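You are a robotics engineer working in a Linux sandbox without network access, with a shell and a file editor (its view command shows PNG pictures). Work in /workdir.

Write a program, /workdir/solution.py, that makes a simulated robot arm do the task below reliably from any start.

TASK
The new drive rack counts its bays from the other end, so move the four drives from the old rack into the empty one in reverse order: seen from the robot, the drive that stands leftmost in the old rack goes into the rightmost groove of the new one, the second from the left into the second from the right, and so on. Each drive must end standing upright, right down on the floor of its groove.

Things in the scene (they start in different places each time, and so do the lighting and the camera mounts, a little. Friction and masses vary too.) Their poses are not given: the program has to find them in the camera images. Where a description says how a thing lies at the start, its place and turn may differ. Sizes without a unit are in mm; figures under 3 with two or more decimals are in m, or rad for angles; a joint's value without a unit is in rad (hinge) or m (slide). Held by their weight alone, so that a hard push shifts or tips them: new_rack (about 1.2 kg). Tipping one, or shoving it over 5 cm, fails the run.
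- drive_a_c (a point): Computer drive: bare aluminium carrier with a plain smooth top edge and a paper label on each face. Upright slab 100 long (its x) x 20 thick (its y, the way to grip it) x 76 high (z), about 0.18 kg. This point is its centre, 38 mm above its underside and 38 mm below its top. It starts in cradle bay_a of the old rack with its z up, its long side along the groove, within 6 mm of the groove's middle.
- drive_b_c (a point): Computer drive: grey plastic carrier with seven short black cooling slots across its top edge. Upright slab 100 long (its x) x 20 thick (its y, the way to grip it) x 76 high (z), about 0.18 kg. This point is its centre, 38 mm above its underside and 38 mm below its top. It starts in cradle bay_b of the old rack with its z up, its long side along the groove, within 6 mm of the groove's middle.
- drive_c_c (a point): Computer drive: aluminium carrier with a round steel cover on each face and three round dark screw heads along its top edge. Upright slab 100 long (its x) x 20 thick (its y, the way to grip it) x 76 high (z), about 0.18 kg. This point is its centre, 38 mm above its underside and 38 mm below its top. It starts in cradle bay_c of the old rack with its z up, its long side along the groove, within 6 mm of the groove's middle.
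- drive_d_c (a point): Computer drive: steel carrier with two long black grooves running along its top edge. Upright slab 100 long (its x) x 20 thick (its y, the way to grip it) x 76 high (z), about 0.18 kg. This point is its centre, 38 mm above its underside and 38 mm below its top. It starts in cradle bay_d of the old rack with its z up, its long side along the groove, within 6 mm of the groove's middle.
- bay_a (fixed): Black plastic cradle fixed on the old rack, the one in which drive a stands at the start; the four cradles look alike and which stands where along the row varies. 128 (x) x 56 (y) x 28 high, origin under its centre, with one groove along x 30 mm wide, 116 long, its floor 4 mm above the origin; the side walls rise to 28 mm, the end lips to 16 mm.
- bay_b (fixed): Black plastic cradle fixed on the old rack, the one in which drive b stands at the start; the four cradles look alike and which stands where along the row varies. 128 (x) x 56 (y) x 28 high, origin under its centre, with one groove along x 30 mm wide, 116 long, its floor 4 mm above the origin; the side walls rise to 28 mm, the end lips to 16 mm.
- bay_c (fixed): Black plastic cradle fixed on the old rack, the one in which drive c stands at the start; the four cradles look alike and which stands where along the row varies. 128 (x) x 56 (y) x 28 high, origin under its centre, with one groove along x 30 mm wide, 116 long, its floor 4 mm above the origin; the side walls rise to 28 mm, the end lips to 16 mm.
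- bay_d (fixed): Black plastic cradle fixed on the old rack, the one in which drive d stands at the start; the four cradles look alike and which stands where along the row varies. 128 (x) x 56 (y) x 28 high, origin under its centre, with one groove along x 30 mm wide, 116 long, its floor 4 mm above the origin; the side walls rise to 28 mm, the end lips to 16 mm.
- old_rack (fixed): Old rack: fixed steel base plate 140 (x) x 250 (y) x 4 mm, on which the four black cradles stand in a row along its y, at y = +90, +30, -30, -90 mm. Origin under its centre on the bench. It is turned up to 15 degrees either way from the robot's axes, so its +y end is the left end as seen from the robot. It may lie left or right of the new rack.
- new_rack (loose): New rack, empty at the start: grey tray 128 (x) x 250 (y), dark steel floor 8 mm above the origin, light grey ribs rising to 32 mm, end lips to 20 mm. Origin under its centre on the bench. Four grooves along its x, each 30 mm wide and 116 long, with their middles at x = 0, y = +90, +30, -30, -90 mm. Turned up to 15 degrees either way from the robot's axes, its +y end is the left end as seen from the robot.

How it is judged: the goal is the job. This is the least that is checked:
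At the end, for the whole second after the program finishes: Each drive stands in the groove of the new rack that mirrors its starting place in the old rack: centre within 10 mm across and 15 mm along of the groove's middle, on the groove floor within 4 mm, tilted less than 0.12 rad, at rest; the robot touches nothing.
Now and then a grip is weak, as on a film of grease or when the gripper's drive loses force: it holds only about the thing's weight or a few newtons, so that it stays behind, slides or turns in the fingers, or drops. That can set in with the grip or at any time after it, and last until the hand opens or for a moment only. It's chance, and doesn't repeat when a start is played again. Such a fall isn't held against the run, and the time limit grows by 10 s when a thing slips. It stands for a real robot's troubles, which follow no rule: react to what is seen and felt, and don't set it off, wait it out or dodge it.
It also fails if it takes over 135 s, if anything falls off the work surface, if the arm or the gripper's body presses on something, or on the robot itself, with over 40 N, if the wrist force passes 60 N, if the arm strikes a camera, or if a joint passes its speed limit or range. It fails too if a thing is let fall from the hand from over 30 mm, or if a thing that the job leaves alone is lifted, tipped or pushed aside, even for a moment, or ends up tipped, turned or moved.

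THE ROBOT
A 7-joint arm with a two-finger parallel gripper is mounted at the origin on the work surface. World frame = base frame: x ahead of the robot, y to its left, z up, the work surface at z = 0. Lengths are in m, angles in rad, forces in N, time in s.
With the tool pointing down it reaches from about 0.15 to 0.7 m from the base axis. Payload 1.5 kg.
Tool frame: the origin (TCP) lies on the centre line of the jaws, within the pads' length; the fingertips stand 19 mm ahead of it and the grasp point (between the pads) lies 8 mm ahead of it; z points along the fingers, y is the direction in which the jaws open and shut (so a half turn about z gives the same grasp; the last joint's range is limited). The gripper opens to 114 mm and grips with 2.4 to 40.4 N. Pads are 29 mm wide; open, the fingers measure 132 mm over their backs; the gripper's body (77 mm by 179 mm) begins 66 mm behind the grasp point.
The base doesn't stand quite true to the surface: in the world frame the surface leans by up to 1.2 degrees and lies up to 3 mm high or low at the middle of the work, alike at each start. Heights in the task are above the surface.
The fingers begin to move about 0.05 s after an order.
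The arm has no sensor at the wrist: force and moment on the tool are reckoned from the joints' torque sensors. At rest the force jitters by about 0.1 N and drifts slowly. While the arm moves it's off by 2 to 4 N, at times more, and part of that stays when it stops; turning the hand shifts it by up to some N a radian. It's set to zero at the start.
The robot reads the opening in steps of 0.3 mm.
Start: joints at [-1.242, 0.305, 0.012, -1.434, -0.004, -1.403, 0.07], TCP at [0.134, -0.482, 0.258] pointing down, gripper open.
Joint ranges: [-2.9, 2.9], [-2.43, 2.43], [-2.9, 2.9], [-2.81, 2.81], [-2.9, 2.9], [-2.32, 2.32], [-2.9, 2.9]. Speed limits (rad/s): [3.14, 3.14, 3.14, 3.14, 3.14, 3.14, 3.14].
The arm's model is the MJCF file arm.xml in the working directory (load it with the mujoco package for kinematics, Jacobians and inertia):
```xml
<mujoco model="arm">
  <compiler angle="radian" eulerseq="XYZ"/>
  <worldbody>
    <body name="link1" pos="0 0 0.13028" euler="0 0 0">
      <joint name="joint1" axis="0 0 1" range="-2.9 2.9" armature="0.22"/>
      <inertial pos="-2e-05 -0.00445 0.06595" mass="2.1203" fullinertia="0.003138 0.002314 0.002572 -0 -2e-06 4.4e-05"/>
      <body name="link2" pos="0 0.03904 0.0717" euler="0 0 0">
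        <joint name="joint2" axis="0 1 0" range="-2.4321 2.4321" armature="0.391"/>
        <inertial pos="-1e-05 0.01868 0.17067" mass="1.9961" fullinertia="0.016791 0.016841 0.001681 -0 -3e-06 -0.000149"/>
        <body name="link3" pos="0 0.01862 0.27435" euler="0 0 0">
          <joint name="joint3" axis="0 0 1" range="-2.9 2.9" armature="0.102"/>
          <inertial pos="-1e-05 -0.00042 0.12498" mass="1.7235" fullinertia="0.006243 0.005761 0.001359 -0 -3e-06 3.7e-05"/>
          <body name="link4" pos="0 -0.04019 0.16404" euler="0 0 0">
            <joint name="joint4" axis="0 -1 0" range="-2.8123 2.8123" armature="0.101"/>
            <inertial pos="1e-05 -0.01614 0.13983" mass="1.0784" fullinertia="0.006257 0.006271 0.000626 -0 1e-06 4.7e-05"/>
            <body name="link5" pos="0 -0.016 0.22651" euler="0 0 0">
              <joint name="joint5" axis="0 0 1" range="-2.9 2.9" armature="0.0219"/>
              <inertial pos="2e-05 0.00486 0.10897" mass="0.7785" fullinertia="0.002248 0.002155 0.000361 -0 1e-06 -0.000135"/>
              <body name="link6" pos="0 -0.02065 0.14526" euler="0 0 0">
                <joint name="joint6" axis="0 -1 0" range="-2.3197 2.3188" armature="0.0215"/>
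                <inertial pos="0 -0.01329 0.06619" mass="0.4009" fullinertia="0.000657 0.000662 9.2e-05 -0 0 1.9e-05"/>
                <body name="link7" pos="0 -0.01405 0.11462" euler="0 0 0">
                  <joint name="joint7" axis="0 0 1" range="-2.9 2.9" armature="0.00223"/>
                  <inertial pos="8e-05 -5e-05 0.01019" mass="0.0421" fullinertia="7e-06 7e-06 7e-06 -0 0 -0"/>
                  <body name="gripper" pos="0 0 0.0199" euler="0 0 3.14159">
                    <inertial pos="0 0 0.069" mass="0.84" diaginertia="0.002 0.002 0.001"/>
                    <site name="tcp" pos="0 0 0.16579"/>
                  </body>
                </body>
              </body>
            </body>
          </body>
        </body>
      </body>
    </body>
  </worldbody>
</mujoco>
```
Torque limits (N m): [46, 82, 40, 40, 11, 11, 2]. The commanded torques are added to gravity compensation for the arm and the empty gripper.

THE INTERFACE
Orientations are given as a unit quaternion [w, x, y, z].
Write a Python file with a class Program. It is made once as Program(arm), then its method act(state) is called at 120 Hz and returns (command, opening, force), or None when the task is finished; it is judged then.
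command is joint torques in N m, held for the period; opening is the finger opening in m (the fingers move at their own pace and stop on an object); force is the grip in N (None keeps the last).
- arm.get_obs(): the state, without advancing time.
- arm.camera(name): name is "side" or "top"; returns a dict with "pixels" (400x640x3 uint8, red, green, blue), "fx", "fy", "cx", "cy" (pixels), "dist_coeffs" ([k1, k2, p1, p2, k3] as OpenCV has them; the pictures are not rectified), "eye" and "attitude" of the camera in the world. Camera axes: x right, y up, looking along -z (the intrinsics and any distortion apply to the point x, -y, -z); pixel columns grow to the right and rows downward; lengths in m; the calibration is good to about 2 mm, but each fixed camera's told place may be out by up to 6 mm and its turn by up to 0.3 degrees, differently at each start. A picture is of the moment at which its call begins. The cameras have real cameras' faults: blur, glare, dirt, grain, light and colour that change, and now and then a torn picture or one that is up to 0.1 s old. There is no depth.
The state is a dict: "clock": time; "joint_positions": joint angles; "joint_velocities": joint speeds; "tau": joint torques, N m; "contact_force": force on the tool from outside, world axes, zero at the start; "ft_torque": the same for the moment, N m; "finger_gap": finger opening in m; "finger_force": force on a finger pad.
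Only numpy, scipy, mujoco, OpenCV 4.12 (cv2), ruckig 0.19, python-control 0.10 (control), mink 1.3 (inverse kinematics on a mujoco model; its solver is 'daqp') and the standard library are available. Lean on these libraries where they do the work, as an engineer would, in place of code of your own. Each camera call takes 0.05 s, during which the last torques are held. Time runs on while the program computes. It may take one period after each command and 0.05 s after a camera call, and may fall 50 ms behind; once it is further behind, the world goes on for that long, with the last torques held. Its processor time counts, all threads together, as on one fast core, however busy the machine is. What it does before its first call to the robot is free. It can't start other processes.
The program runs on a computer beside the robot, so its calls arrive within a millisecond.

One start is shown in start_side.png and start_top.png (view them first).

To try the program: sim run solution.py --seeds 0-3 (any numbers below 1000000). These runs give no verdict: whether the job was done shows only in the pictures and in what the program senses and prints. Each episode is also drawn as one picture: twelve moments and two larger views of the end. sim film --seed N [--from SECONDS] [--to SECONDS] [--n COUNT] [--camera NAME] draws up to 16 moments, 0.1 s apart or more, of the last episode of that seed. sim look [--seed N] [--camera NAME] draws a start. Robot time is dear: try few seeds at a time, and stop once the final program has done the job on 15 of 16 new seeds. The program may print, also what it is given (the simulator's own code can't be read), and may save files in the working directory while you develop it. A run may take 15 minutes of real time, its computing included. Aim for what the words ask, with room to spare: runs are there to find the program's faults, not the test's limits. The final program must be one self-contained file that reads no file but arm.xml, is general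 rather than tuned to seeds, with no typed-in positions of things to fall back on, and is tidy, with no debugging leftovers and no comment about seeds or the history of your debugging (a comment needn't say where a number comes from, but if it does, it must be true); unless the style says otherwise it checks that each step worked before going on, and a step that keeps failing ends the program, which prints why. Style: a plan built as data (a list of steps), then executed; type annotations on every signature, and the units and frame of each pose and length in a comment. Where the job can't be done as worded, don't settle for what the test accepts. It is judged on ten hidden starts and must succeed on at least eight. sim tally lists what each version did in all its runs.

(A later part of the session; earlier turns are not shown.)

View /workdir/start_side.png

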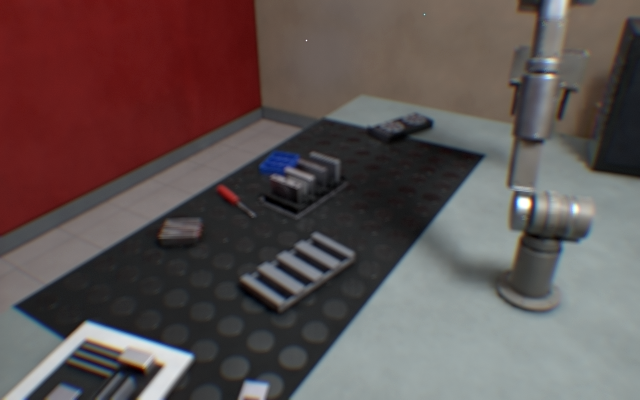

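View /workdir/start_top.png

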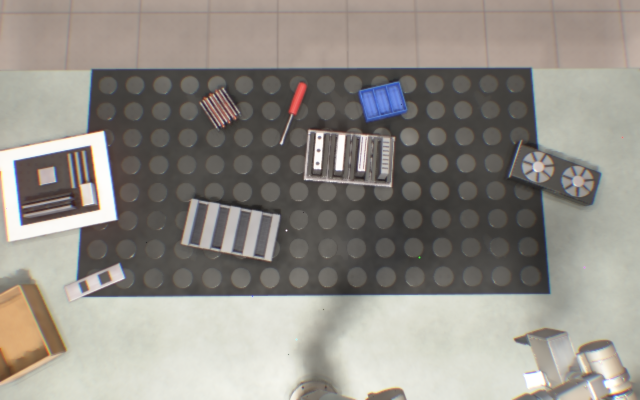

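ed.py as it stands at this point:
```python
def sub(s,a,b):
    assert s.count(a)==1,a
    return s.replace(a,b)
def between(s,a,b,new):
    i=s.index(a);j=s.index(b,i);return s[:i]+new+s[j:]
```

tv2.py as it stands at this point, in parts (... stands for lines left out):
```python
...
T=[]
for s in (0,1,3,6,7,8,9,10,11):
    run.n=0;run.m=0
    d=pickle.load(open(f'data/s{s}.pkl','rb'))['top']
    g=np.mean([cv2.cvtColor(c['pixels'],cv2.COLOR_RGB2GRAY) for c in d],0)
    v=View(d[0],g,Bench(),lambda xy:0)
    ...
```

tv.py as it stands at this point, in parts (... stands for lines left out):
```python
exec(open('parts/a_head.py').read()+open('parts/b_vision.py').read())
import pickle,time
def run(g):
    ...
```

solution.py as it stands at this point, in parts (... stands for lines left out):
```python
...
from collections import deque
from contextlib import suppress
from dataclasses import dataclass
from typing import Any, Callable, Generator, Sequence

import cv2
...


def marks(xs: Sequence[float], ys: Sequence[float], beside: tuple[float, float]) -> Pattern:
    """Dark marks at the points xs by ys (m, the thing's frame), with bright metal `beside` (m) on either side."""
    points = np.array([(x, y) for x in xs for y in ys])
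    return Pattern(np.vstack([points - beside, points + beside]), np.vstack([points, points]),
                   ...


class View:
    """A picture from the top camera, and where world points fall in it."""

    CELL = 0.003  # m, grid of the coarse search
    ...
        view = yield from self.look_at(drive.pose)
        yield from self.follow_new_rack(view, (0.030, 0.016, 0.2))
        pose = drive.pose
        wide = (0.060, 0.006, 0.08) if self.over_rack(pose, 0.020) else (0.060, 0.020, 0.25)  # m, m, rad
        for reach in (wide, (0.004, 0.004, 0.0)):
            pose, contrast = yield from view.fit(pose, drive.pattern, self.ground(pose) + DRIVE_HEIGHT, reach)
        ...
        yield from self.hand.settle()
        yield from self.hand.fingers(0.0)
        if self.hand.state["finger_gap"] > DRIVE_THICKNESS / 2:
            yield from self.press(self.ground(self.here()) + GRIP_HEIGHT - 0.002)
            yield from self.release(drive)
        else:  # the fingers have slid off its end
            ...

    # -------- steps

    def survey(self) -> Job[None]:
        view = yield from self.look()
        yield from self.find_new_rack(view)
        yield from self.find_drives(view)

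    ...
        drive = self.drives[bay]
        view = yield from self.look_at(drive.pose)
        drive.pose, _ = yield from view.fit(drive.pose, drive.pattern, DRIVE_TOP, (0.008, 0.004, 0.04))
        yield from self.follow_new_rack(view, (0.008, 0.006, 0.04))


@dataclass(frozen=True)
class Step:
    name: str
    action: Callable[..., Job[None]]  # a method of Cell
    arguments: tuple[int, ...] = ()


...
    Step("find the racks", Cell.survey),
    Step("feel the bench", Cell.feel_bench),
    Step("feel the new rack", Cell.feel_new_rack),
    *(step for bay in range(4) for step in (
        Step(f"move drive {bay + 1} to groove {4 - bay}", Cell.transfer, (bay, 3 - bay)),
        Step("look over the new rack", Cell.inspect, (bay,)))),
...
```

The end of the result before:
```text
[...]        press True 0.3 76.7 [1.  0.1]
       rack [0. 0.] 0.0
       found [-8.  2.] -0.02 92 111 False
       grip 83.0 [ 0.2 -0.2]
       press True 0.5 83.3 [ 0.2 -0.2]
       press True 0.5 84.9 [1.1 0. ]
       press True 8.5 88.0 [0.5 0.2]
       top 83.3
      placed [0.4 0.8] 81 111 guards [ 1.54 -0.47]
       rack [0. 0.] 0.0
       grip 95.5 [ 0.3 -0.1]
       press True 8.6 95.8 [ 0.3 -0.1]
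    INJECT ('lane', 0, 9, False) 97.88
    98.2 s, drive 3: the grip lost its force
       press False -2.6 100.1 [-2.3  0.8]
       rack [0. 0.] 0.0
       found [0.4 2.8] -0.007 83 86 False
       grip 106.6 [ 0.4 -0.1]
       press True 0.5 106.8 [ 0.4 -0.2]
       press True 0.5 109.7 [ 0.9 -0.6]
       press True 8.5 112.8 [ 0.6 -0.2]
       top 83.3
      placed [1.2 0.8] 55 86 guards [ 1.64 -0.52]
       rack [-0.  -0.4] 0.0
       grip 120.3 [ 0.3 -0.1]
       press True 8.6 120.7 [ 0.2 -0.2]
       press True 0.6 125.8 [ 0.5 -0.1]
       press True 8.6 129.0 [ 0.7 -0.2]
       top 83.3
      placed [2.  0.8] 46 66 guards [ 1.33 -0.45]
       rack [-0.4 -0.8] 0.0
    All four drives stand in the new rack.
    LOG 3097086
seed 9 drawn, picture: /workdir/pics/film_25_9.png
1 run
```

View /workdir/pics/film_25_9.png

```bash
cd /workdir; python - <<'E'
from ed import *
import pickle
print({tuple(pickle.load(open(f'data/s{s}.pkl','rb'))['top'][0]['dist_coeffs']) for s in range(12)})
s=open('parts/d_task.py').read()
s=between(s,"    *(step for bay","]\n\n\nclass Program",'''    Step("move the first drive from the left", Cell.transfer, (0, 3)),
    Step("look over the new rack", Cell.inspect, (0,)),
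    Step("move the second drive", Cell.transfer, (1, 2)),
    Step("look over the new rack", Cell.inspect, (1,)),
    Step("move the third drive", Cell.transfer, (2, 1)),
    Step("look over the new rack", Cell.inspect, (2,)),
    Step("move the fourth drive", Cell.transfer, (3, 0)),
    Step("lift the hand clear", Cell.withdraw),
''')
s=sub(s,"(0.008, 0.006, 0.04))\n","""(0.008, 0.006, 0.04))

    def withdraw(self) -> Job[None]:
        \"\"\"Leave the hand at rest, well above the bench and in front of the new rack.\"\"\"
        yield from self.hand.move(self.at(self.here(), CLEAR_HEIGHT), FAST, blend=0.010)
        yield from self.hand.move(self.at(self.here().moved(-0.17), CLEAR_HEIGHT + 0.030), FAST)
        yield from self.hand.wait(0.2)
""")
s=sub(s,"wide = (0.060, 0.006, 0.08) if self.over_rack(pose, 0.020) else (0.060,","wide = (0.070, 0.006, 0.08) if self.over_rack(pose, 0.020) else (0.070,")
s=sub(s,"GRIP_HEIGHT - 0.002)","GRIP_HEIGHT - 0.002, 0.04)")
s=sub(s,"    def survey(self) -> Job[None]:\n",'    def survey(self) -> Job[None]:\n        """Find both racks and the drives, as nearly as the camera\'s told pose allows."""\n')
s=sub(s,"import Any, Callable","import Any, Callable") if False else s
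open('parts/d_task.py','w').write(s)
s=open('parts/b_vision.py').read()
s=sub(s,"A picture from the top camera, and where world points fall in it.","A picture from the top camera, whose lens has no distortion, and where world points fall in it.")
s=sub(s,"with bright metal `beside`","with a brighter spot `beside`")
open('parts/b_vision.py','w').write(s)
E
cat parts/[a-d]_*.py | grep -v "#DEV" > solution.py; awk 'length>120{print FILENAME": "FNR}' solution.py; sed -n '215,470p' solution.py
```

```bash
cd /workdir; sleep 2; sed -n '470,$p' solution.py
```

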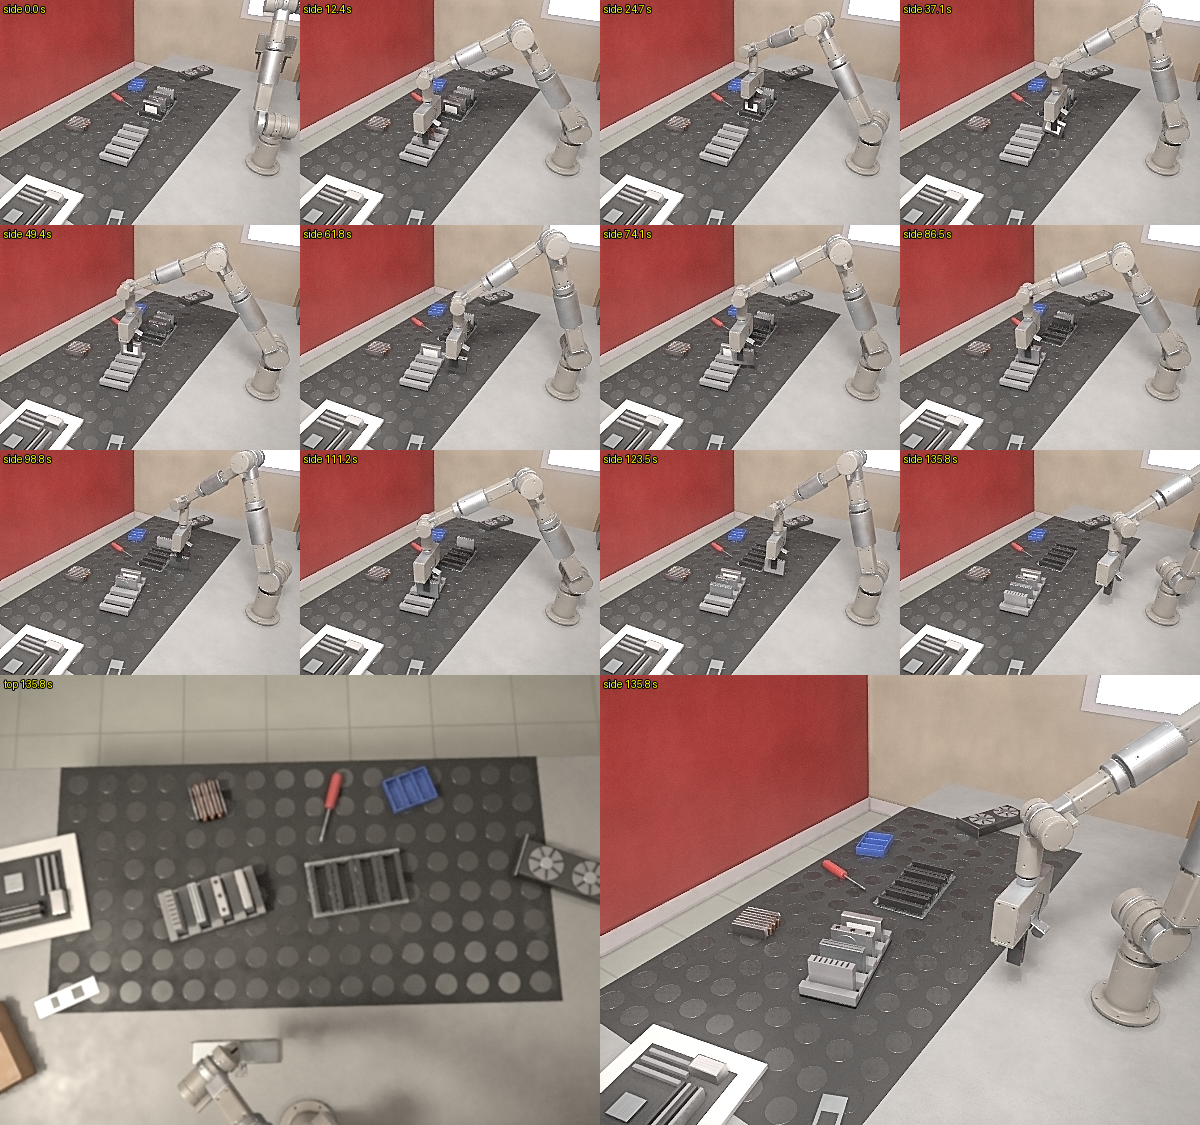

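```text
{(np.float64(0.0), np.float64(0.0), np.float64(0.0), np.float64(0.0), np.float64(0.0))}
             stride: float) -> Job[tuple[Pose, float]]:
        """Best world pose and its contrast, on a grid of `stride` (m) within `reach` (m, m, rad) of `pose`."""
        turn_stride = stride / np.linalg.norm(pattern.dark, axis=1).max()  # rad
        xs, ys, turns = (np.linspace(-r, r, 2 * round(r / s) + 1) for r, s in zip(reach, (stride, stride, turn_stride)))
        grid = np.dstack(np.meshgrid(xs, ys)).reshape(-1, 2)
        found = []
        for turn in turns:
            for shifts in np.array_split(grid, 1 + len(grid) * len(pattern.weights) // 40000):
                scores = self.contrast(pose.moved(turn=turn), pattern, height, shifts)
                found.append((pose.moved(turn=turn).moved(*shifts[scores.argmax()]), float(scores.max())))
                yield
        return max(found, key=lambda item: item[1])

    def fit(self, pose: Pose, pattern: Pattern, height: float,
            reach: tuple[float, float, float]) -> Job[tuple[Pose, float]]:
        """World pose within `reach` (m, m, rad) of `pose` at which the pattern shows best, and its contrast."""
        pose, _ = yield from self.scan(pose, pattern, height, reach, 0.002)
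        return (yield from self.scan(pose, pattern, height, (0.002, 0.002, 0.02), 0.0004))

    def hidden(self, xy: Array, height: float, drive: Pose) -> Array:
        """Which points `height` m above the world places xy (m) a drive standing in a rack hides or borders."""
        corners = drive.world(CORNERS * (DRIVE_LENGTH / 2, DRIVE_THICKNESS / 2))
        box = np.vstack([self.pixels(corners, z) for z in (RIB_TOP, FLOOR + DRIVE_HEIGHT)])
        hull = cv2.convexHull(box.astype(np.float32))
        return np.array([cv2.pointPolygonTest(hull, tuple(p), True) > -1.0 for p in self.pixels(xy, height)])


# ---------------------------------------------------------------- arm

class Hand:
    """Leads the downward-pointing hand along smooth paths and turns them into joint torques.

    A hand pose is [x, y, z, yaw]: the point between the fingertips (m) and the turn about z (rad), world frame.
    """

    TIP = 0.019  # m from the TCP to the fingertips
    STIFFNESS = np.array([800.0, 1400.0, 400.0, 500.0, 80.0, 80.0, 8.0])  # N m/rad
    DAMPING = np.array([26.0, 45.0, 12.0, 14.0, 2.4, 2.4, 0.22])  # N m s/rad
    TORQUE_LIMITS = np.array([46.0, 82.0, 40.0, 40.0, 11.0, 11.0, 2.0])  # N m
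    TRIM_LIMITS = np.array([4.0, 6.0, 3.0, 4.0, 1.2, 1.2, 0.3])  # N m, on the integral term
    FRICTION = np.array([0.95, 3.2, 0.8, 1.55, 0.25, 0.25, 0.05])  # N m
    DRAG = np.array([1.15, 2.4, 1.5, 1.55, 0.9, 0.9, 0.18])  # N m s/rad
    SPEED_SCALE = np.array([1.02, 1.016, 1.03, 1.027, 1.09, 1.09, 1.2])  # true joint speed over the reported one

    def __init__(self) -> None:
        self.model = mujoco.MjModel.from_xml_path("arm.xml")
        self.data = mujoco.MjData(self.model)
        self.reference = mink.Configuration(self.model)
        self.tool_task = mink.FrameTask("tcp", "site", position_cost=1.0, orientation_cost=0.3)
        self.elbow_task = mink.PostureTask(self.model, cost=np.array([0, 0, 0.02, 0, 0, 0, 0]), gain=0.05)
        self.elbow_task.set_target(np.zeros(7))
        self.limits = [mink.ConfigurationLimit(self.model, min_distance_from_limits=0.05),
                       mink.VelocityLimit(self.model, {f"joint{i + 1}": 2.2 for i in range(7)})]
        self.planner, self.path, self.trajectory = ruckig.Ruckig(4), ruckig.InputParameter(4), ruckig.Trajectory(4)
        self.elapsed = 0.0  # s along the trajectory
        self.trimming = True  # whether the integral term runs; it would wind up against a contact
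        self.lean, self.wanted_lean = np.zeros(3), np.zeros(3)  # rad, rotation vectors in the world frame
        self.speeds, self.trim = np.zeros(7), np.zeros(7)  # rad/s; N m
        self.motor_angles, self.motor_speeds = np.zeros(7), np.zeros(7)  # rad; rad/s
        self.opening, self.grip = 0.114, 40.0  # m; N
        self.forces: deque[Array] = deque(maxlen=60)  # N, world frame
        self.travel_forces: deque[Array] = deque(maxlen=180)  # the same, but only while travelling
        self.state: dict[str, Any] = {}
        self.tip = np.zeros(3)  # m, world frame
        self.stopped_at = np.zeros(3)  # m, world frame: the fingertips when a move was last cut short

    def sense(self, state: dict[str, Any]) -> None:
        """Take in the robot's state.

        The gears have play, and the joint angles are read behind it. Stiff feedback on them would hunt, so it
        acts on the summed motor speeds instead, which are drawn only slowly towards the joint angles.
        """
        first = not self.state
        speeds = self.SPEED_SCALE * state["joint_velocities"]
        if first:
            self.motor_angles = np.array(state["joint_positions"])
        else:
            step = state["clock"] - self.state["clock"]
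            self.motor_angles += step * (speeds + self.motor_speeds) / 2
            self.motor_angles += min(1.0, 3.0 * step) * (state["joint_positions"] - self.motor_angles)
        self.motor_speeds = speeds
        self.state = state
        self.forces.append(np.asarray(state["contact_force"]))
        if self.travelling():
            self.travel_forces.append(self.forces[-1])
        self.data.qpos[:] = state["joint_positions"]
        mujoco.mj_fwdPosition(self.model, self.data)
        axes = self.data.site("tcp").xmat.reshape(3, 3)
        self.tip = self.data.site("tcp").xpos + self.TIP * axes[:, 2]
        if first:
            self.reference.update(self.data.qpos.copy())
            self.path.current_position = [*self.tip, np.arctan2(axes[1, 0], axes[0, 0])]
            self.lean = np.cross(axes[:, 2], (0.0, 0.0, 1.0))
            self.aim(self.pose, 0.1)

    @property
    def pose(self) -> Array:
        """The hand pose that is commanded at this moment."""
        return np.array(self.path.current_position)

    @property
    def velocity(self) -> Array:
        """The rate (m/s, rad/s) at which the commanded hand pose changes."""
        return np.array(self.path.current_velocity)

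    @property
    def arrived(self) -> bool:
        return self.elapsed >= self.trajectory.duration

    def travelling(self) -> bool:
        """Whether the hand moves fast enough for the errors in the reckoned force to average out."""
        return bool(np.linalg.norm(self.velocity[:2]) > 0.07)  # m/s

    def force(self, seconds: float) -> Array:
        """Force on the tool (N, world frame), averaged over the last seconds."""
        return np.mean(list(self.forces)[-round(seconds / DT):], axis=0)

    def aim(self, pose: Array, speed: float, acceleration: float = 0.8) -> None:
        """Head for a hand pose, with limits in m/s and m/s^2 on each world axis."""
        self.path.target_position = list(pose)
        self.path.max_velocity = [speed] * 3 + [1.2]
        self.path.max_acceleration = [acceleration] * 3 + [3.0]
        self.path.max_jerk = [8.0 * acceleration] * 3 + [20.0]
        self.path.current_velocity = self.velocity.round(7).tolist()  # ruckig stumbles over rounding residue
        self.path.current_acceleration = np.round(self.path.current_acceleration, 7).tolist()
        self.elapsed = 0.0
        for synchronization in (ruckig.Synchronization.Phase, ruckig.Synchronization.No):
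            self.path.synchronization = synchronization
            with suppress(ruckig.RuckigError):
                if self.planner.calculate(self.path, self.trajectory) == ruckig.Result.Working:
                    return
        raise StepFailed("no smooth path was found")

    def torques(self) -> Array:
        """Advance the path by one period; the joint torques (N m) that follow it."""
        self.elapsed += DT
        path = self.path
        path.current_position, path.current_velocity, path.current_acceleration = self.trajectory.at_time(
            min(self.elapsed, self.trajectory.duration))
        self.lean += 0.03 * (self.wanted_lean - self.lean)
        pose = self.pose
        turn = mink.SO3.exp(self.lean) @ mink.SO3.from_rpy_radians(np.pi, 0.0, pose[3])
        tcp = pose[:3] - self.TIP * turn.as_matrix()[:, 2]
        self.tool_task.set_target(mink.SE3.from_rotation_and_translation(turn, tcp))
        error = self.reference.q - self.motor_angles
        speeds = mink.solve_ik(self.reference, [self.tool_task, self.elbow_task], DT, "daqp",
                               damping=1e-5, limits=self.limits)
        self.reference.integrate_inplace(speeds, DT)

        inertia = np.zeros((7, 7))
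        mujoco.mj_fullM(self.model, self.data, inertia)
        spring = self.STIFFNESS * error
        damper = self.DAMPING * ((speeds + self.speeds) / 2 - self.motor_speeds)
        drive = inertia @ np.clip((speeds - self.speeds) / DT, -10.0, 10.0)
        drive += self.FRICTION * np.tanh(speeds / 0.01) + self.DRAG * speeds
        if self.trimming:
            self.trim = np.clip(self.trim + 5.0 * DT * spring, -self.TRIM_LIMITS, self.TRIM_LIMITS)
        self.speeds = speeds
        return np.clip(spring + damper + drive + self.trim, -self.TORQUE_LIMITS, self.TORQUE_LIMITS)

    def wait(self, seconds: float) -> Job[None]:
        for _ in range(round(seconds / DT)):
            yield

    def move(self, pose: Array, speed: float, until: Callable[[], bool] | None = None,
             acceleration: float = 0.8, blend: float = 0.0) -> Job[bool]:
        """Go to a hand pose, or to within `blend` (m) of it. True if `until` came true and stopped the hand."""
        self.aim(pose, speed, acceleration)
        yield
        while not self.arrived and np.linalg.norm(self.pose[:3] - pose[:3]) >= blend:
            if until is not None and until():
                self.stopped_at = self.tip
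                yield from self.brake()
                return True
            yield
        return False

    def brake(self) -> Job[None]:
        """Come to rest quickly."""
        speed = max(float(np.abs(self.velocity[:3]).max()), 0.01)  # m/s
        self.aim(self.pose + self.velocity * np.sqrt(speed / 32.0), speed, 4.0)
        while not self.arrived:
            yield

    def settle(self) -> Job[None]:
        """Wait, for a moment at most, until the fingertips are where they should be."""
        for _ in range(round(0.6 / DT)):
            if self.arrived and np.linalg.norm(self.tip - self.pose[:3]) < 0.001:
                return
            yield

    def touching(self) -> bool:
        return self.state["finger_force"] > 0.2  # N

    def touch(self, pose: Array, speed: float = 0.02) -> Job[Array | None]:
        """Creep towards a hand pose until a pad touches: where the fingertips then are (m, world frame), or None."""
        return self.stopped_at if (yield from self.move(pose, speed, self.touching)) else None

    def fingers(self, opening: float) -> Job[None]:
        """Order an opening (m) and wait until the fingers have stopped."""
        self.opening = opening
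        gaps: deque[float] = deque(maxlen=10)
        yield from self.wait(0.1)
        for _ in range(round(2.0 / DT)):
            gaps.append(self.state["finger_gap"])
            if len(gaps) == gaps.maxlen and np.ptp(gaps) < 0.0004:
                return
            yield


# ---------------------------------------------------------------- task

GRIP_HEIGHT = 0.029  # m, fingertips above the underside of a held drive
GRIP_OPENING = 0.048  # m, leaves room on both sides of each finger between two drives or two ribs
PAD_HALF_WIDTH = 0.0145  # m
DRIVE_WEIGHT = 1.8  # N
DRIVE_TOP = FLOOR + DRIVE_HEIGHT  # m, height of the top of a drive that stands in a groove
CLEAR_HEIGHT = 0.115  # m, height at which empty fingertips pass over standing drives
# Heights (m) of a carried drive's underside: over the bench, over a lip, over the ribs.
OVER_BENCH, OVER_LIP, OVER_RIBS = 0.016, LIP_TOP + 0.008, RIB_TOP + 0.005
FRONT = 0.135  # m from a groove's middle towards the robot, to where a drive is clear of the rack
FAST, CARRY, SLIDE = 0.40, 0.25, 0.12  # m/s: empty hand; with a drive in the open; close to things
ATTEMPTS = 6  # grips on one drive before giving up


@dataclass
class Drive:
    pattern: Pattern
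    pose: Pose  # world frame, as last seen or felt
    contrast: float  # how clearly the pattern showed at the start
    level: bool = True  # known to stand flat, with neither end on a lip


class GripWatch:
    """Tells from the fingers and from the force on the tool whether a carried drive is in trouble."""

    RECENT = 44  # periods over which the force is averaged

    def __init__(self, hand: Hand) -> None:
        self.hand = hand
        self.empty = np.mean(hand.travel_forces, axis=0)  # N, world frame, as read on the way to the drive
        self.forces = deque([self.empty - (0.0, 0.0, DRIVE_WEIGHT)] * 2 * self.RECENT, maxlen=4 * self.RECENT)
        self.trouble = ""

    def __call__(self) -> bool:
        self.trouble = self.check_fingers() or self.check_force()
        return bool(self.trouble)

    def check_fingers(self) -> str:
        if abs(self.hand.state["finger_gap"] - DRIVE_THICKNESS) > 0.003:
            return "it is not square between the fingers"
        return "the grip lost its force" if self.hand.state["finger_force"] < 0.7 * self.hand.grip else ""

    def check_force(self) -> str:
        if not self.hand.travelling():
            return ""
```

```text
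            return ""
        self.forces.append(self.hand.forces[-1])
        forces = np.array(self.forces)
        before, now = forces[:-self.RECENT].mean(axis=0), forces[-self.RECENT:].mean(axis=0)
        heading = self.hand.velocity[:2] / np.linalg.norm(self.hand.velocity[:2])
        drag = (before - forces[-self.RECENT // 2:].mean(axis=0))[:2] @ heading  # N
        if drag > 2.8:
            return "it bumped into something"
        return "its weight left the hand" if now[2] > max(before[2] + 1.15, self.empty[2] - 0.5) else ""


class Cell:
    """What is known of the scene, and the steps that the plan is made of."""

    def __init__(self, arm: Any, hand: Hand) -> None:
        self.arm, self.hand, self.bench = arm, hand, Bench()
        self.camera_shift = np.zeros(2)  # m, world frame
        self.drives: list[Drive] = []  # left to right, as they started
        self.heading = 0.0  # +1 or -1: which way along its length the held drive was last carried
        self.old: Pose  # the racks, world frame
        self.new: Pose

    def at(self, place: Pose, height: float) -> Array:
        """Hand pose with the fingertips `height` (m) above a world place."""
        return np.append(self.bench.point(place.xy, height), place.yaw)

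    def here(self) -> Pose:
        """The world place below the hand."""
        return Pose(*self.hand.pose[[0, 1, 3]])

    def fly(self, place: Pose) -> Job[None]:
        """Take the empty hand up, and over everything to above a world place."""
        yield from self.hand.move(self.at(self.here(), CLEAR_HEIGHT), FAST, blend=0.008)
        yield from self.hand.move(self.at(place, CLEAR_HEIGHT), FAST, acceleration=1.2)

    # -------- seeing

    def look(self) -> Job[View]:
        """The median of five pictures, which is proof against grain and a torn one."""
        greys = []
        for _ in range(5):
            yield from self.hand.wait(0.025)
            shot = self.arm.camera("top")
            greys.append(cv2.cvtColor(shot["pixels"], cv2.COLOR_RGB2GRAY))
        strips = []
        for strip in np.array_split(np.array(greys), 10, axis=1):
            strips.append(np.median(strip, axis=0))
            yield
        return View(shot, np.vstack(strips), self.bench, self.camera_shift)

    def look_at(self, place: Pose) -> Job[View]:
        """Draw the arm in until it hides neither a world place nor the new rack, and look."""
        radius = 0.26  # m from the base
        spots = [Pose(radius * np.cos(a), radius * np.sin(a), 0.0) for a in np.linspace(-1.2, 1.2, 9)]
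        free = [s for s in spots if all(p.x - s.x > 0.16 or abs(p.y) - s.y * np.sign(p.y) > 0.25
                                        for p in (place, self.new))]
        spot = min(free or spots, key=lambda s: np.linalg.norm(s.xy - self.here().xy))
        yield from self.fly(spot)
        return (yield from self.look())

    def find_new_rack(self, view: View) -> Job[None]:
        rough, match = yield from view.find_bars(RIBS, RACK_HALF_X, RIB_TOP)
        if match < 0.5:
            raise StepFailed("the new rack is not to be seen")
        self.new, _ = yield from view.fit(rough, rib_pattern(), RIB_TOP, (0.008, 0.008, 0.05))

    def follow_new_rack(self, view: View, reach: tuple[float, float, float]) -> Job[None]:
        """Take up any shift of the loose rack within `reach` (m, m, rad), judged by the ribs that no drive hides."""
        pattern = rib_pattern()
        for drive in self.drives:
            points = self.new.world((pattern.bright + pattern.dark) / 2)
            pattern = pattern.only(~view.hidden(points, RIB_TOP, drive.pose))
            yield
        seen, _ = yield from view.fit(self.new, pattern, RIB_TOP, reach)
        if np.linalg.norm(seen.xy - self.new.xy) > 0.002 or abs(seen.yaw - self.new.yaw) > 0.015:
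            self.new = seen

    def find_drives(self, view: View) -> Job[None]:
        """Find the row of drives; the marks on their top edges help to tell just where each stands."""
        bars = [(y, DRIVE_THICKNESS / 2) for y in GROOVE_Y]
        row, match = yield from view.find_bars(bars, DRIVE_LENGTH / 2, DRIVE_TOP, avoid=self.new)
        if match < 0.4:
            raise StepFailed("the drives are not to be seen")
        poses, scores = [], np.zeros((len(GROOVE_Y), len(DRIVE_PATTERNS)))
        for bay, y in enumerate(GROOVE_Y):
            pose, _ = yield from view.fit(row.moved(0.0, y), SIDES, DRIVE_TOP, (0.0, 0.008, 0.05))
            poses.append(pose)
            for kind, pattern in enumerate(MARKS.values()):
                _, scores[bay, kind] = yield from view.scan(pose, pattern, DRIVE_TOP, (0.018, 0.002, 0.0), 0.001)
        self.drives = []
        for pose, kind in zip(poses, linear_sum_assignment(scores, maximize=True)[1]):
            pattern = list(DRIVE_PATTERNS.values())[kind]
            self.drives.append(Drive(pattern, *(yield from view.fit(pose, pattern, DRIVE_TOP, (0.018, 0.004, 0.0)))))
        self.old = Pose(*np.mean([(d.pose.x, d.pose.y, d.pose.yaw) for d in self.drives], axis=0))

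    def find_again(self, drive: Drive) -> Job[None]:
        """Look for a drive around the place where the hand left it."""
        view = yield from self.look_at(drive.pose)
        yield from self.follow_new_rack(view, (0.030, 0.016, 0.2))
        pose = drive.pose
        wide = (0.070, 0.006, 0.08) if self.over_rack(pose, 0.020) else (0.070, 0.020, 0.25)  # m, m, rad
        for reach in (wide, (0.004, 0.004, 0.0)):
            pose, contrast = yield from view.fit(pose, drive.pattern, self.ground(pose) + DRIVE_HEIGHT, reach)
        if contrast < 0.35 * drive.contrast:
            raise StepFailed("the drive is not to be seen standing where the hand left it")
        drive.pose, drive.level = pose, drive.level or not self.over_rack(pose)

    # -------- the lie of the land

    def over_rack(self, pose: Pose, margin: float = 0.0) -> bool:
        """Whether a drive at a world pose reaches over a rack, or to within `margin` (m) of one."""
        spine = pose.world(np.outer(np.linspace(-0.5, 0.5, 5), (DRIVE_LENGTH, 0.0)))
        half = np.array([PLATE_HALF_X, RACK_HALF_Y + DRIVE_THICKNESS / 2]) + margin
        return any((np.abs(rack.local(spine)) < half).all(axis=1).any() for rack in (self.old, self.new))

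    def ground(self, pose: Pose) -> float:
        """The lowest height (m) on which a drive at a world pose can stand."""
        return FLOOR if self.over_rack(pose) else 0.0

    def nearest_groove(self, pose: Pose) -> Pose:
        grooves = [rack.moved(0.0, y) for rack in (self.old, self.new) for y in GROOVE_Y]
        return min(grooves, key=lambda groove: np.linalg.norm(groove.local(pose.xy) * (0.3, 1.0)))

    def route(self, start: Pose, end: Pose) -> Job[list[Pose]]:
        """World poses that lead from start to end round the racks, backing away from them as little as will do."""
        backs = np.arange(0.0, 0.33, 0.03)  # m
        ways = [(start.moved(-out), end.moved(-back), out + back) for out in backs for back in backs]
        for a, b, _ in sorted(ways, key=lambda way: way[2] + np.linalg.norm(way[0].xy - way[1].xy)):
            line = np.linspace((a.x, a.y, a.yaw), (b.x, b.y, b.yaw), 50)[1:]
            if not any(self.over_rack(Pose(*p), 0.012) for p in line):
                return [pose for pose in (a, b) if pose not in (start, end)] + [end]
            yield
        raise StepFailed("there is no free way between the racks")

    # -------- handling a drive

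    def press(self, lowest: float, speed: float = 0.03) -> Job[float | None]:
        """Lower the held drive until it bears. The fingertips' height (m) then, or None if not by `lowest` (m)."""
        hand, place = self.hand, self.here()
        free = hand.force(0.3)[2]  # N
        hand.trimming = False
        bears = yield from hand.move(self.at(place, lowest), speed, lambda: hand.force(0.025)[2] - free > 5.0)
        height = self.bench.height(hand.tip)
        yield from hand.move(self.at(place, height), 0.05, acceleration=3.0)
        hand.trimming = True
        return height if bears else None

    def pick(self, drive: Drive) -> Job[GripWatch]:
        """Grip a drive, and press it down lightly to feel that the fingers hold."""
        hand, height = self.hand, self.ground(drive.pose) + GRIP_HEIGHT
        hand.opening = GRIP_OPENING
        yield from self.fly(drive.pose)
        watch = GripWatch(hand)
        for _ in range(2):
            if (yield from hand.move(self.at(drive.pose, height), SLIDE, lambda: hand.state["finger_force"] > 2.0)):
                raise Mishap("the fingers came down on something")
            yield from hand.fingers(0.0)
            if not watch() and (not drive.level or (yield from self.press(height - 0.004, 0.015))) and not watch():
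                return watch
            yield from hand.fingers(GRIP_OPENING)
        raise Mishap(watch.trouble or "the fingers slide on it")

    def carry(self, watch: GripWatch, place: Pose, underside: float, speed: float, blend: float = 0.003) -> Job[None]:
        """Take the held drive to within `blend` (m) of a world place, with its underside at the given height (m)."""
        self.heading = np.sign(self.here().local(place.xy)[0])
        if (yield from self.hand.move(self.at(place, underside + GRIP_HEIGHT), speed, watch, 0.6, blend)):
            raise Mishap(watch.trouble)

    def touch_down(self, ground: float) -> Job[None]:
        """Bring the held drive down on ground of a known height (m); one that has shifted bears too early."""
        height = yield from self.press(ground + GRIP_HEIGHT - 0.005)
        if height is None:
            raise Mishap("it did not bear when lowered")
        if height > ground + GRIP_HEIGHT + 0.003:
            raise Mishap("it came to bear too high")

    def release(self, drive: Drive) -> Job[None]:
        """Open the fingers, at first only so far that the drive can settle between them but not tip."""
        drive.pose = self.here()
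        yield from self.hand.fingers(DRIVE_THICKNESS + 0.003)
        yield from self.hand.fingers(GRIP_OPENING)

    def stand_down(self, drive: Drive) -> Job[None]:
        """Lower whatever the hand holds on to what is below it, and let go."""
        if self.hand.opening > 0.0:
            return
        yield from self.hand.settle()
        yield from self.hand.fingers(0.0)
        if self.hand.state["finger_gap"] > DRIVE_THICKNESS / 2:
            yield from self.press(self.ground(self.here()) + GRIP_HEIGHT - 0.002, 0.04)
            yield from self.release(drive)
        else:  # the fingers have slid off its end
            drive.pose = self.here().moved(-self.heading * (DRIVE_LENGTH / 2 + 2 * PAD_HALF_WIDTH))

    def seated(self, groove: Pose) -> Job[bool]:
        """Feel whether a drive's top is where it must be if the drive stands flat on this groove's floor."""
        hand = self.hand
        yield from hand.move(self.at(self.here(), DRIVE_TOP + 0.020), CARRY)
        hand.opening = 0.002
        yield from hand.move(self.at(groove, DRIVE_TOP + 0.020), CARRY)
        yield from hand.wait(0.2)
        point = yield from hand.touch(self.at(groove, DRIVE_TOP - 0.004), 0.03)
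        return point is not None and abs(self.bench.height(point) - DRIVE_TOP) < 0.0025

    def bring(self, drive: Drive, groove: Pose) -> Job[None]:
        """Carry a drive into a groove; one that may not be level in the hand only out on to the bench."""
        start, level, front = drive.pose, drive.level, groove.moved(-FRONT)
        outside, lift = start, OVER_BENCH
        if self.over_rack(start):
            outside = self.nearest_groove(start).moved(-FRONT if level else -FRONT - 0.020)
            lift = OVER_LIP if level else OVER_RIBS
        corners = yield from self.route(outside, front)
        watch = yield from self.pick(drive)
        yield from self.carry(watch, start, lift, SLIDE, blend=0.001)
        drive.level = False
        yield from self.carry(watch, outside, lift, SLIDE)
        if not level:
            return
        for corner in corners:
            yield from self.carry(watch, corner, OVER_BENCH, CARRY)
        yield from self.touch_down(0.0)
        yield from self.carry(watch, front, OVER_RIBS, SLIDE)
        yield from self.carry(watch, groove, OVER_RIBS, SLIDE, blend=0.0)
        yield from self.hand.settle()
        yield from self.touch_down(FLOOR)
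        yield from self.release(drive)

    # -------- steps

    def survey(self) -> Job[None]:
        """Find both racks and the drives, as nearly as the camera's told pose allows."""
        view = yield from self.look()
        yield from self.find_new_rack(view)
        yield from self.find_drives(view)

    def feel_bench(self) -> Job[None]:
        """Touch the bench in front of the old rack and nearer to the robot; the new rack gives a third point."""
        self.hand.opening = GRIP_OPENING
        between = Pose(min(self.old.x, self.new.x) - 0.20, (self.old.y + self.new.y) / 2, 0.0)
        for place in (self.old.moved(-0.11), between):
            yield from self.fly(place)
            yield from self.hand.move(self.at(place, 0.018), FAST)
            point = yield from self.hand.touch(self.at(place, -0.020))
            if point is None:
                raise StepFailed("the bench is not to be felt")
            self.bench.add(point)

    def straddle_rib(self) -> Job[Pose]:
        """Put the fingertips on the new rack's floor, one each side of its middle rib; their world place."""
        hand = self.hand
        yield from self.fly(self.new.moved(-0.02))
        for across in (0.0, 0.013, -0.013):  # m
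            place = self.new.moved(-0.02, across)
            yield from hand.move(self.at(place, RIB_TOP + 0.016), FAST)
            point = yield from hand.touch(self.at(place, -0.012), 0.025)
            if point is not None and self.bench.height(point) < (FLOOR + RIB_TOP) / 2:
                yield from hand.move(self.at(place, self.bench.height(point) + 0.006), SLIDE)
                yield from hand.settle()
                if not hand.touching():
                    self.bench.add(point - (0.0, 0.0, FLOOR))
                    return place
            yield from hand.move(self.at(place, RIB_TOP + 0.016), SLIDE)
        raise StepFailed("the fingers do not find the new rack's grooves")

    def feel_new_rack(self) -> Job[None]:
        """Feel both sides of the middle rib and the near lip, and correct the camera by what is felt."""
        hand, height = self.hand, FLOOR + 0.006
        play = GRIP_OPENING - 2 * RIBS[2][1]  # m between touching one side of the rib and the other

        def probe(start: Pose, along: float, across: float) -> Job[Array]:
            """Where (m, the rack's frame) a pad touches on the given way (m) from a world place."""
            yield from hand.move(self.at(start, height), 0.05)
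            point = yield from hand.touch(self.at(start.moved(along, across), height))
            if point is None:
                raise StepFailed("the new rack is not to be felt where it is seen")
            return self.new.local(point[:2])

        place = yield from self.straddle_rib()
        hand.wanted_lean = self.bench.lean()
        x, left = yield from probe(place, 0.0, 0.025)
        _, right = yield from probe(self.new.moved(x, left - play + 0.007), 0.0, -0.015)
        if abs(left - right - play) > 0.004:
            raise StepFailed("the new rack's middle rib does not feel as wide as it should")
        near, _ = yield from probe(self.new.moved(x, (left + right) / 2), -0.045, 0.0)
        felt = self.new.moved(near - PAD_HALF_WIDTH + GROOVE_HALF_X, (left + right) / 2)
        yield from hand.move(self.at(self.here().moved(0.008), height), SLIDE)

        view = yield from self.look_at(self.old)
        yield from self.find_new_rack(view)
        self.camera_shift = felt.xy - self.new.xy
        self.new = Pose(felt.x, felt.y, self.new.yaw)
        view.eye[:2] += self.camera_shift
        yield from self.find_drives(view)

    def transfer(self, bay: int, slot: int) -> Job[None]:
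        """Move the drive from a bay of the old rack to a groove of the new one, both counted from the left."""
        drive = self.drives[bay]
        for _ in range(ATTEMPTS):
            groove = self.new.moved(0.0, GROOVE_Y[slot])
            try:
                yield from self.bring(drive, groove)
            except Mishap as mishap:
                print(f"{self.hand.state['clock']:.1f} s, drive {bay + 1}: {mishap}")
            yield from self.stand_down(drive)
            if np.linalg.norm(drive.pose.xy - groove.xy) < 0.008 and (yield from self.seated(groove)):
                return
            yield from self.find_again(drive)
        raise StepFailed(f"the drive is not in its groove after {ATTEMPTS} grips")

    def inspect(self, bay: int) -> Job[None]:
        """With the arm drawn back, see just where a placed drive stands and whether the new rack has shifted."""
        drive = self.drives[bay]
        view = yield from self.look_at(drive.pose)
        drive.pose, _ = yield from view.fit(drive.pose, drive.pattern, DRIVE_TOP, (0.008, 0.004, 0.04))
        yield from self.follow_new_rack(view, (0.008, 0.006, 0.04))

    def withdraw(self) -> Job[None]:
        """Leave the hand at rest, well above the bench and in front of the new rack."""
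        yield from self.hand.move(self.at(self.here(), CLEAR_HEIGHT), FAST, blend=0.010)
        yield from self.hand.move(self.at(self.here().moved(-0.17), CLEAR_HEIGHT + 0.030), FAST)
        yield from self.hand.wait(0.2)


@dataclass(frozen=True)
class Step:
    name: str
    action: Callable[..., Job[None]]  # a method of Cell
    arguments: tuple[int, ...] = ()


PLAN = [
    Step("find the racks", Cell.survey),
    Step("feel the bench", Cell.feel_bench),
    Step("feel the new rack", Cell.feel_new_rack),
    Step("move the first drive from the left", Cell.transfer, (0, 3)),
    Step("look over the new rack", Cell.inspect, (0,)),
    Step("move the second drive", Cell.transfer, (1, 2)),
    Step("look over the new rack", Cell.inspect, (1,)),
    Step("move the third drive", Cell.transfer, (2, 1)),
    Step("look over the new rack", Cell.inspect, (2,)),
    Step("move the fourth drive", Cell.transfer, (3, 0)),
    Step("lift the hand clear", Cell.withdraw),
]


class Program:
    def __init__(self, arm: Any) -> None:
        self.hand = Hand()
        self.job = self.execute(PLAN, Cell(arm, self.hand))

    def execute(self, plan: Sequence[Step], cell: Cell) -> Job[None]:
        for step in plan:
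            try:
                yield from step.action(cell, *step.arguments)
            except StepFailed as failure:
                print(f"Stopped: could not {step.name}: {failure}.")
                yield from self.hand.settle()
                return
        print("All four drives stand in the new rack.")

    def act(self, state: dict[str, Any]) -> tuple[Array, float, float] | None:
        """Joint torques (N m), finger opening (m) and grip (N), or None when the plan has ended."""
        self.hand.sense(state)
        try:
            next(self.job)
        except StopIteration:
            return None
        return self.hand.torques(), self.hand.opening, self.hand.grip
```

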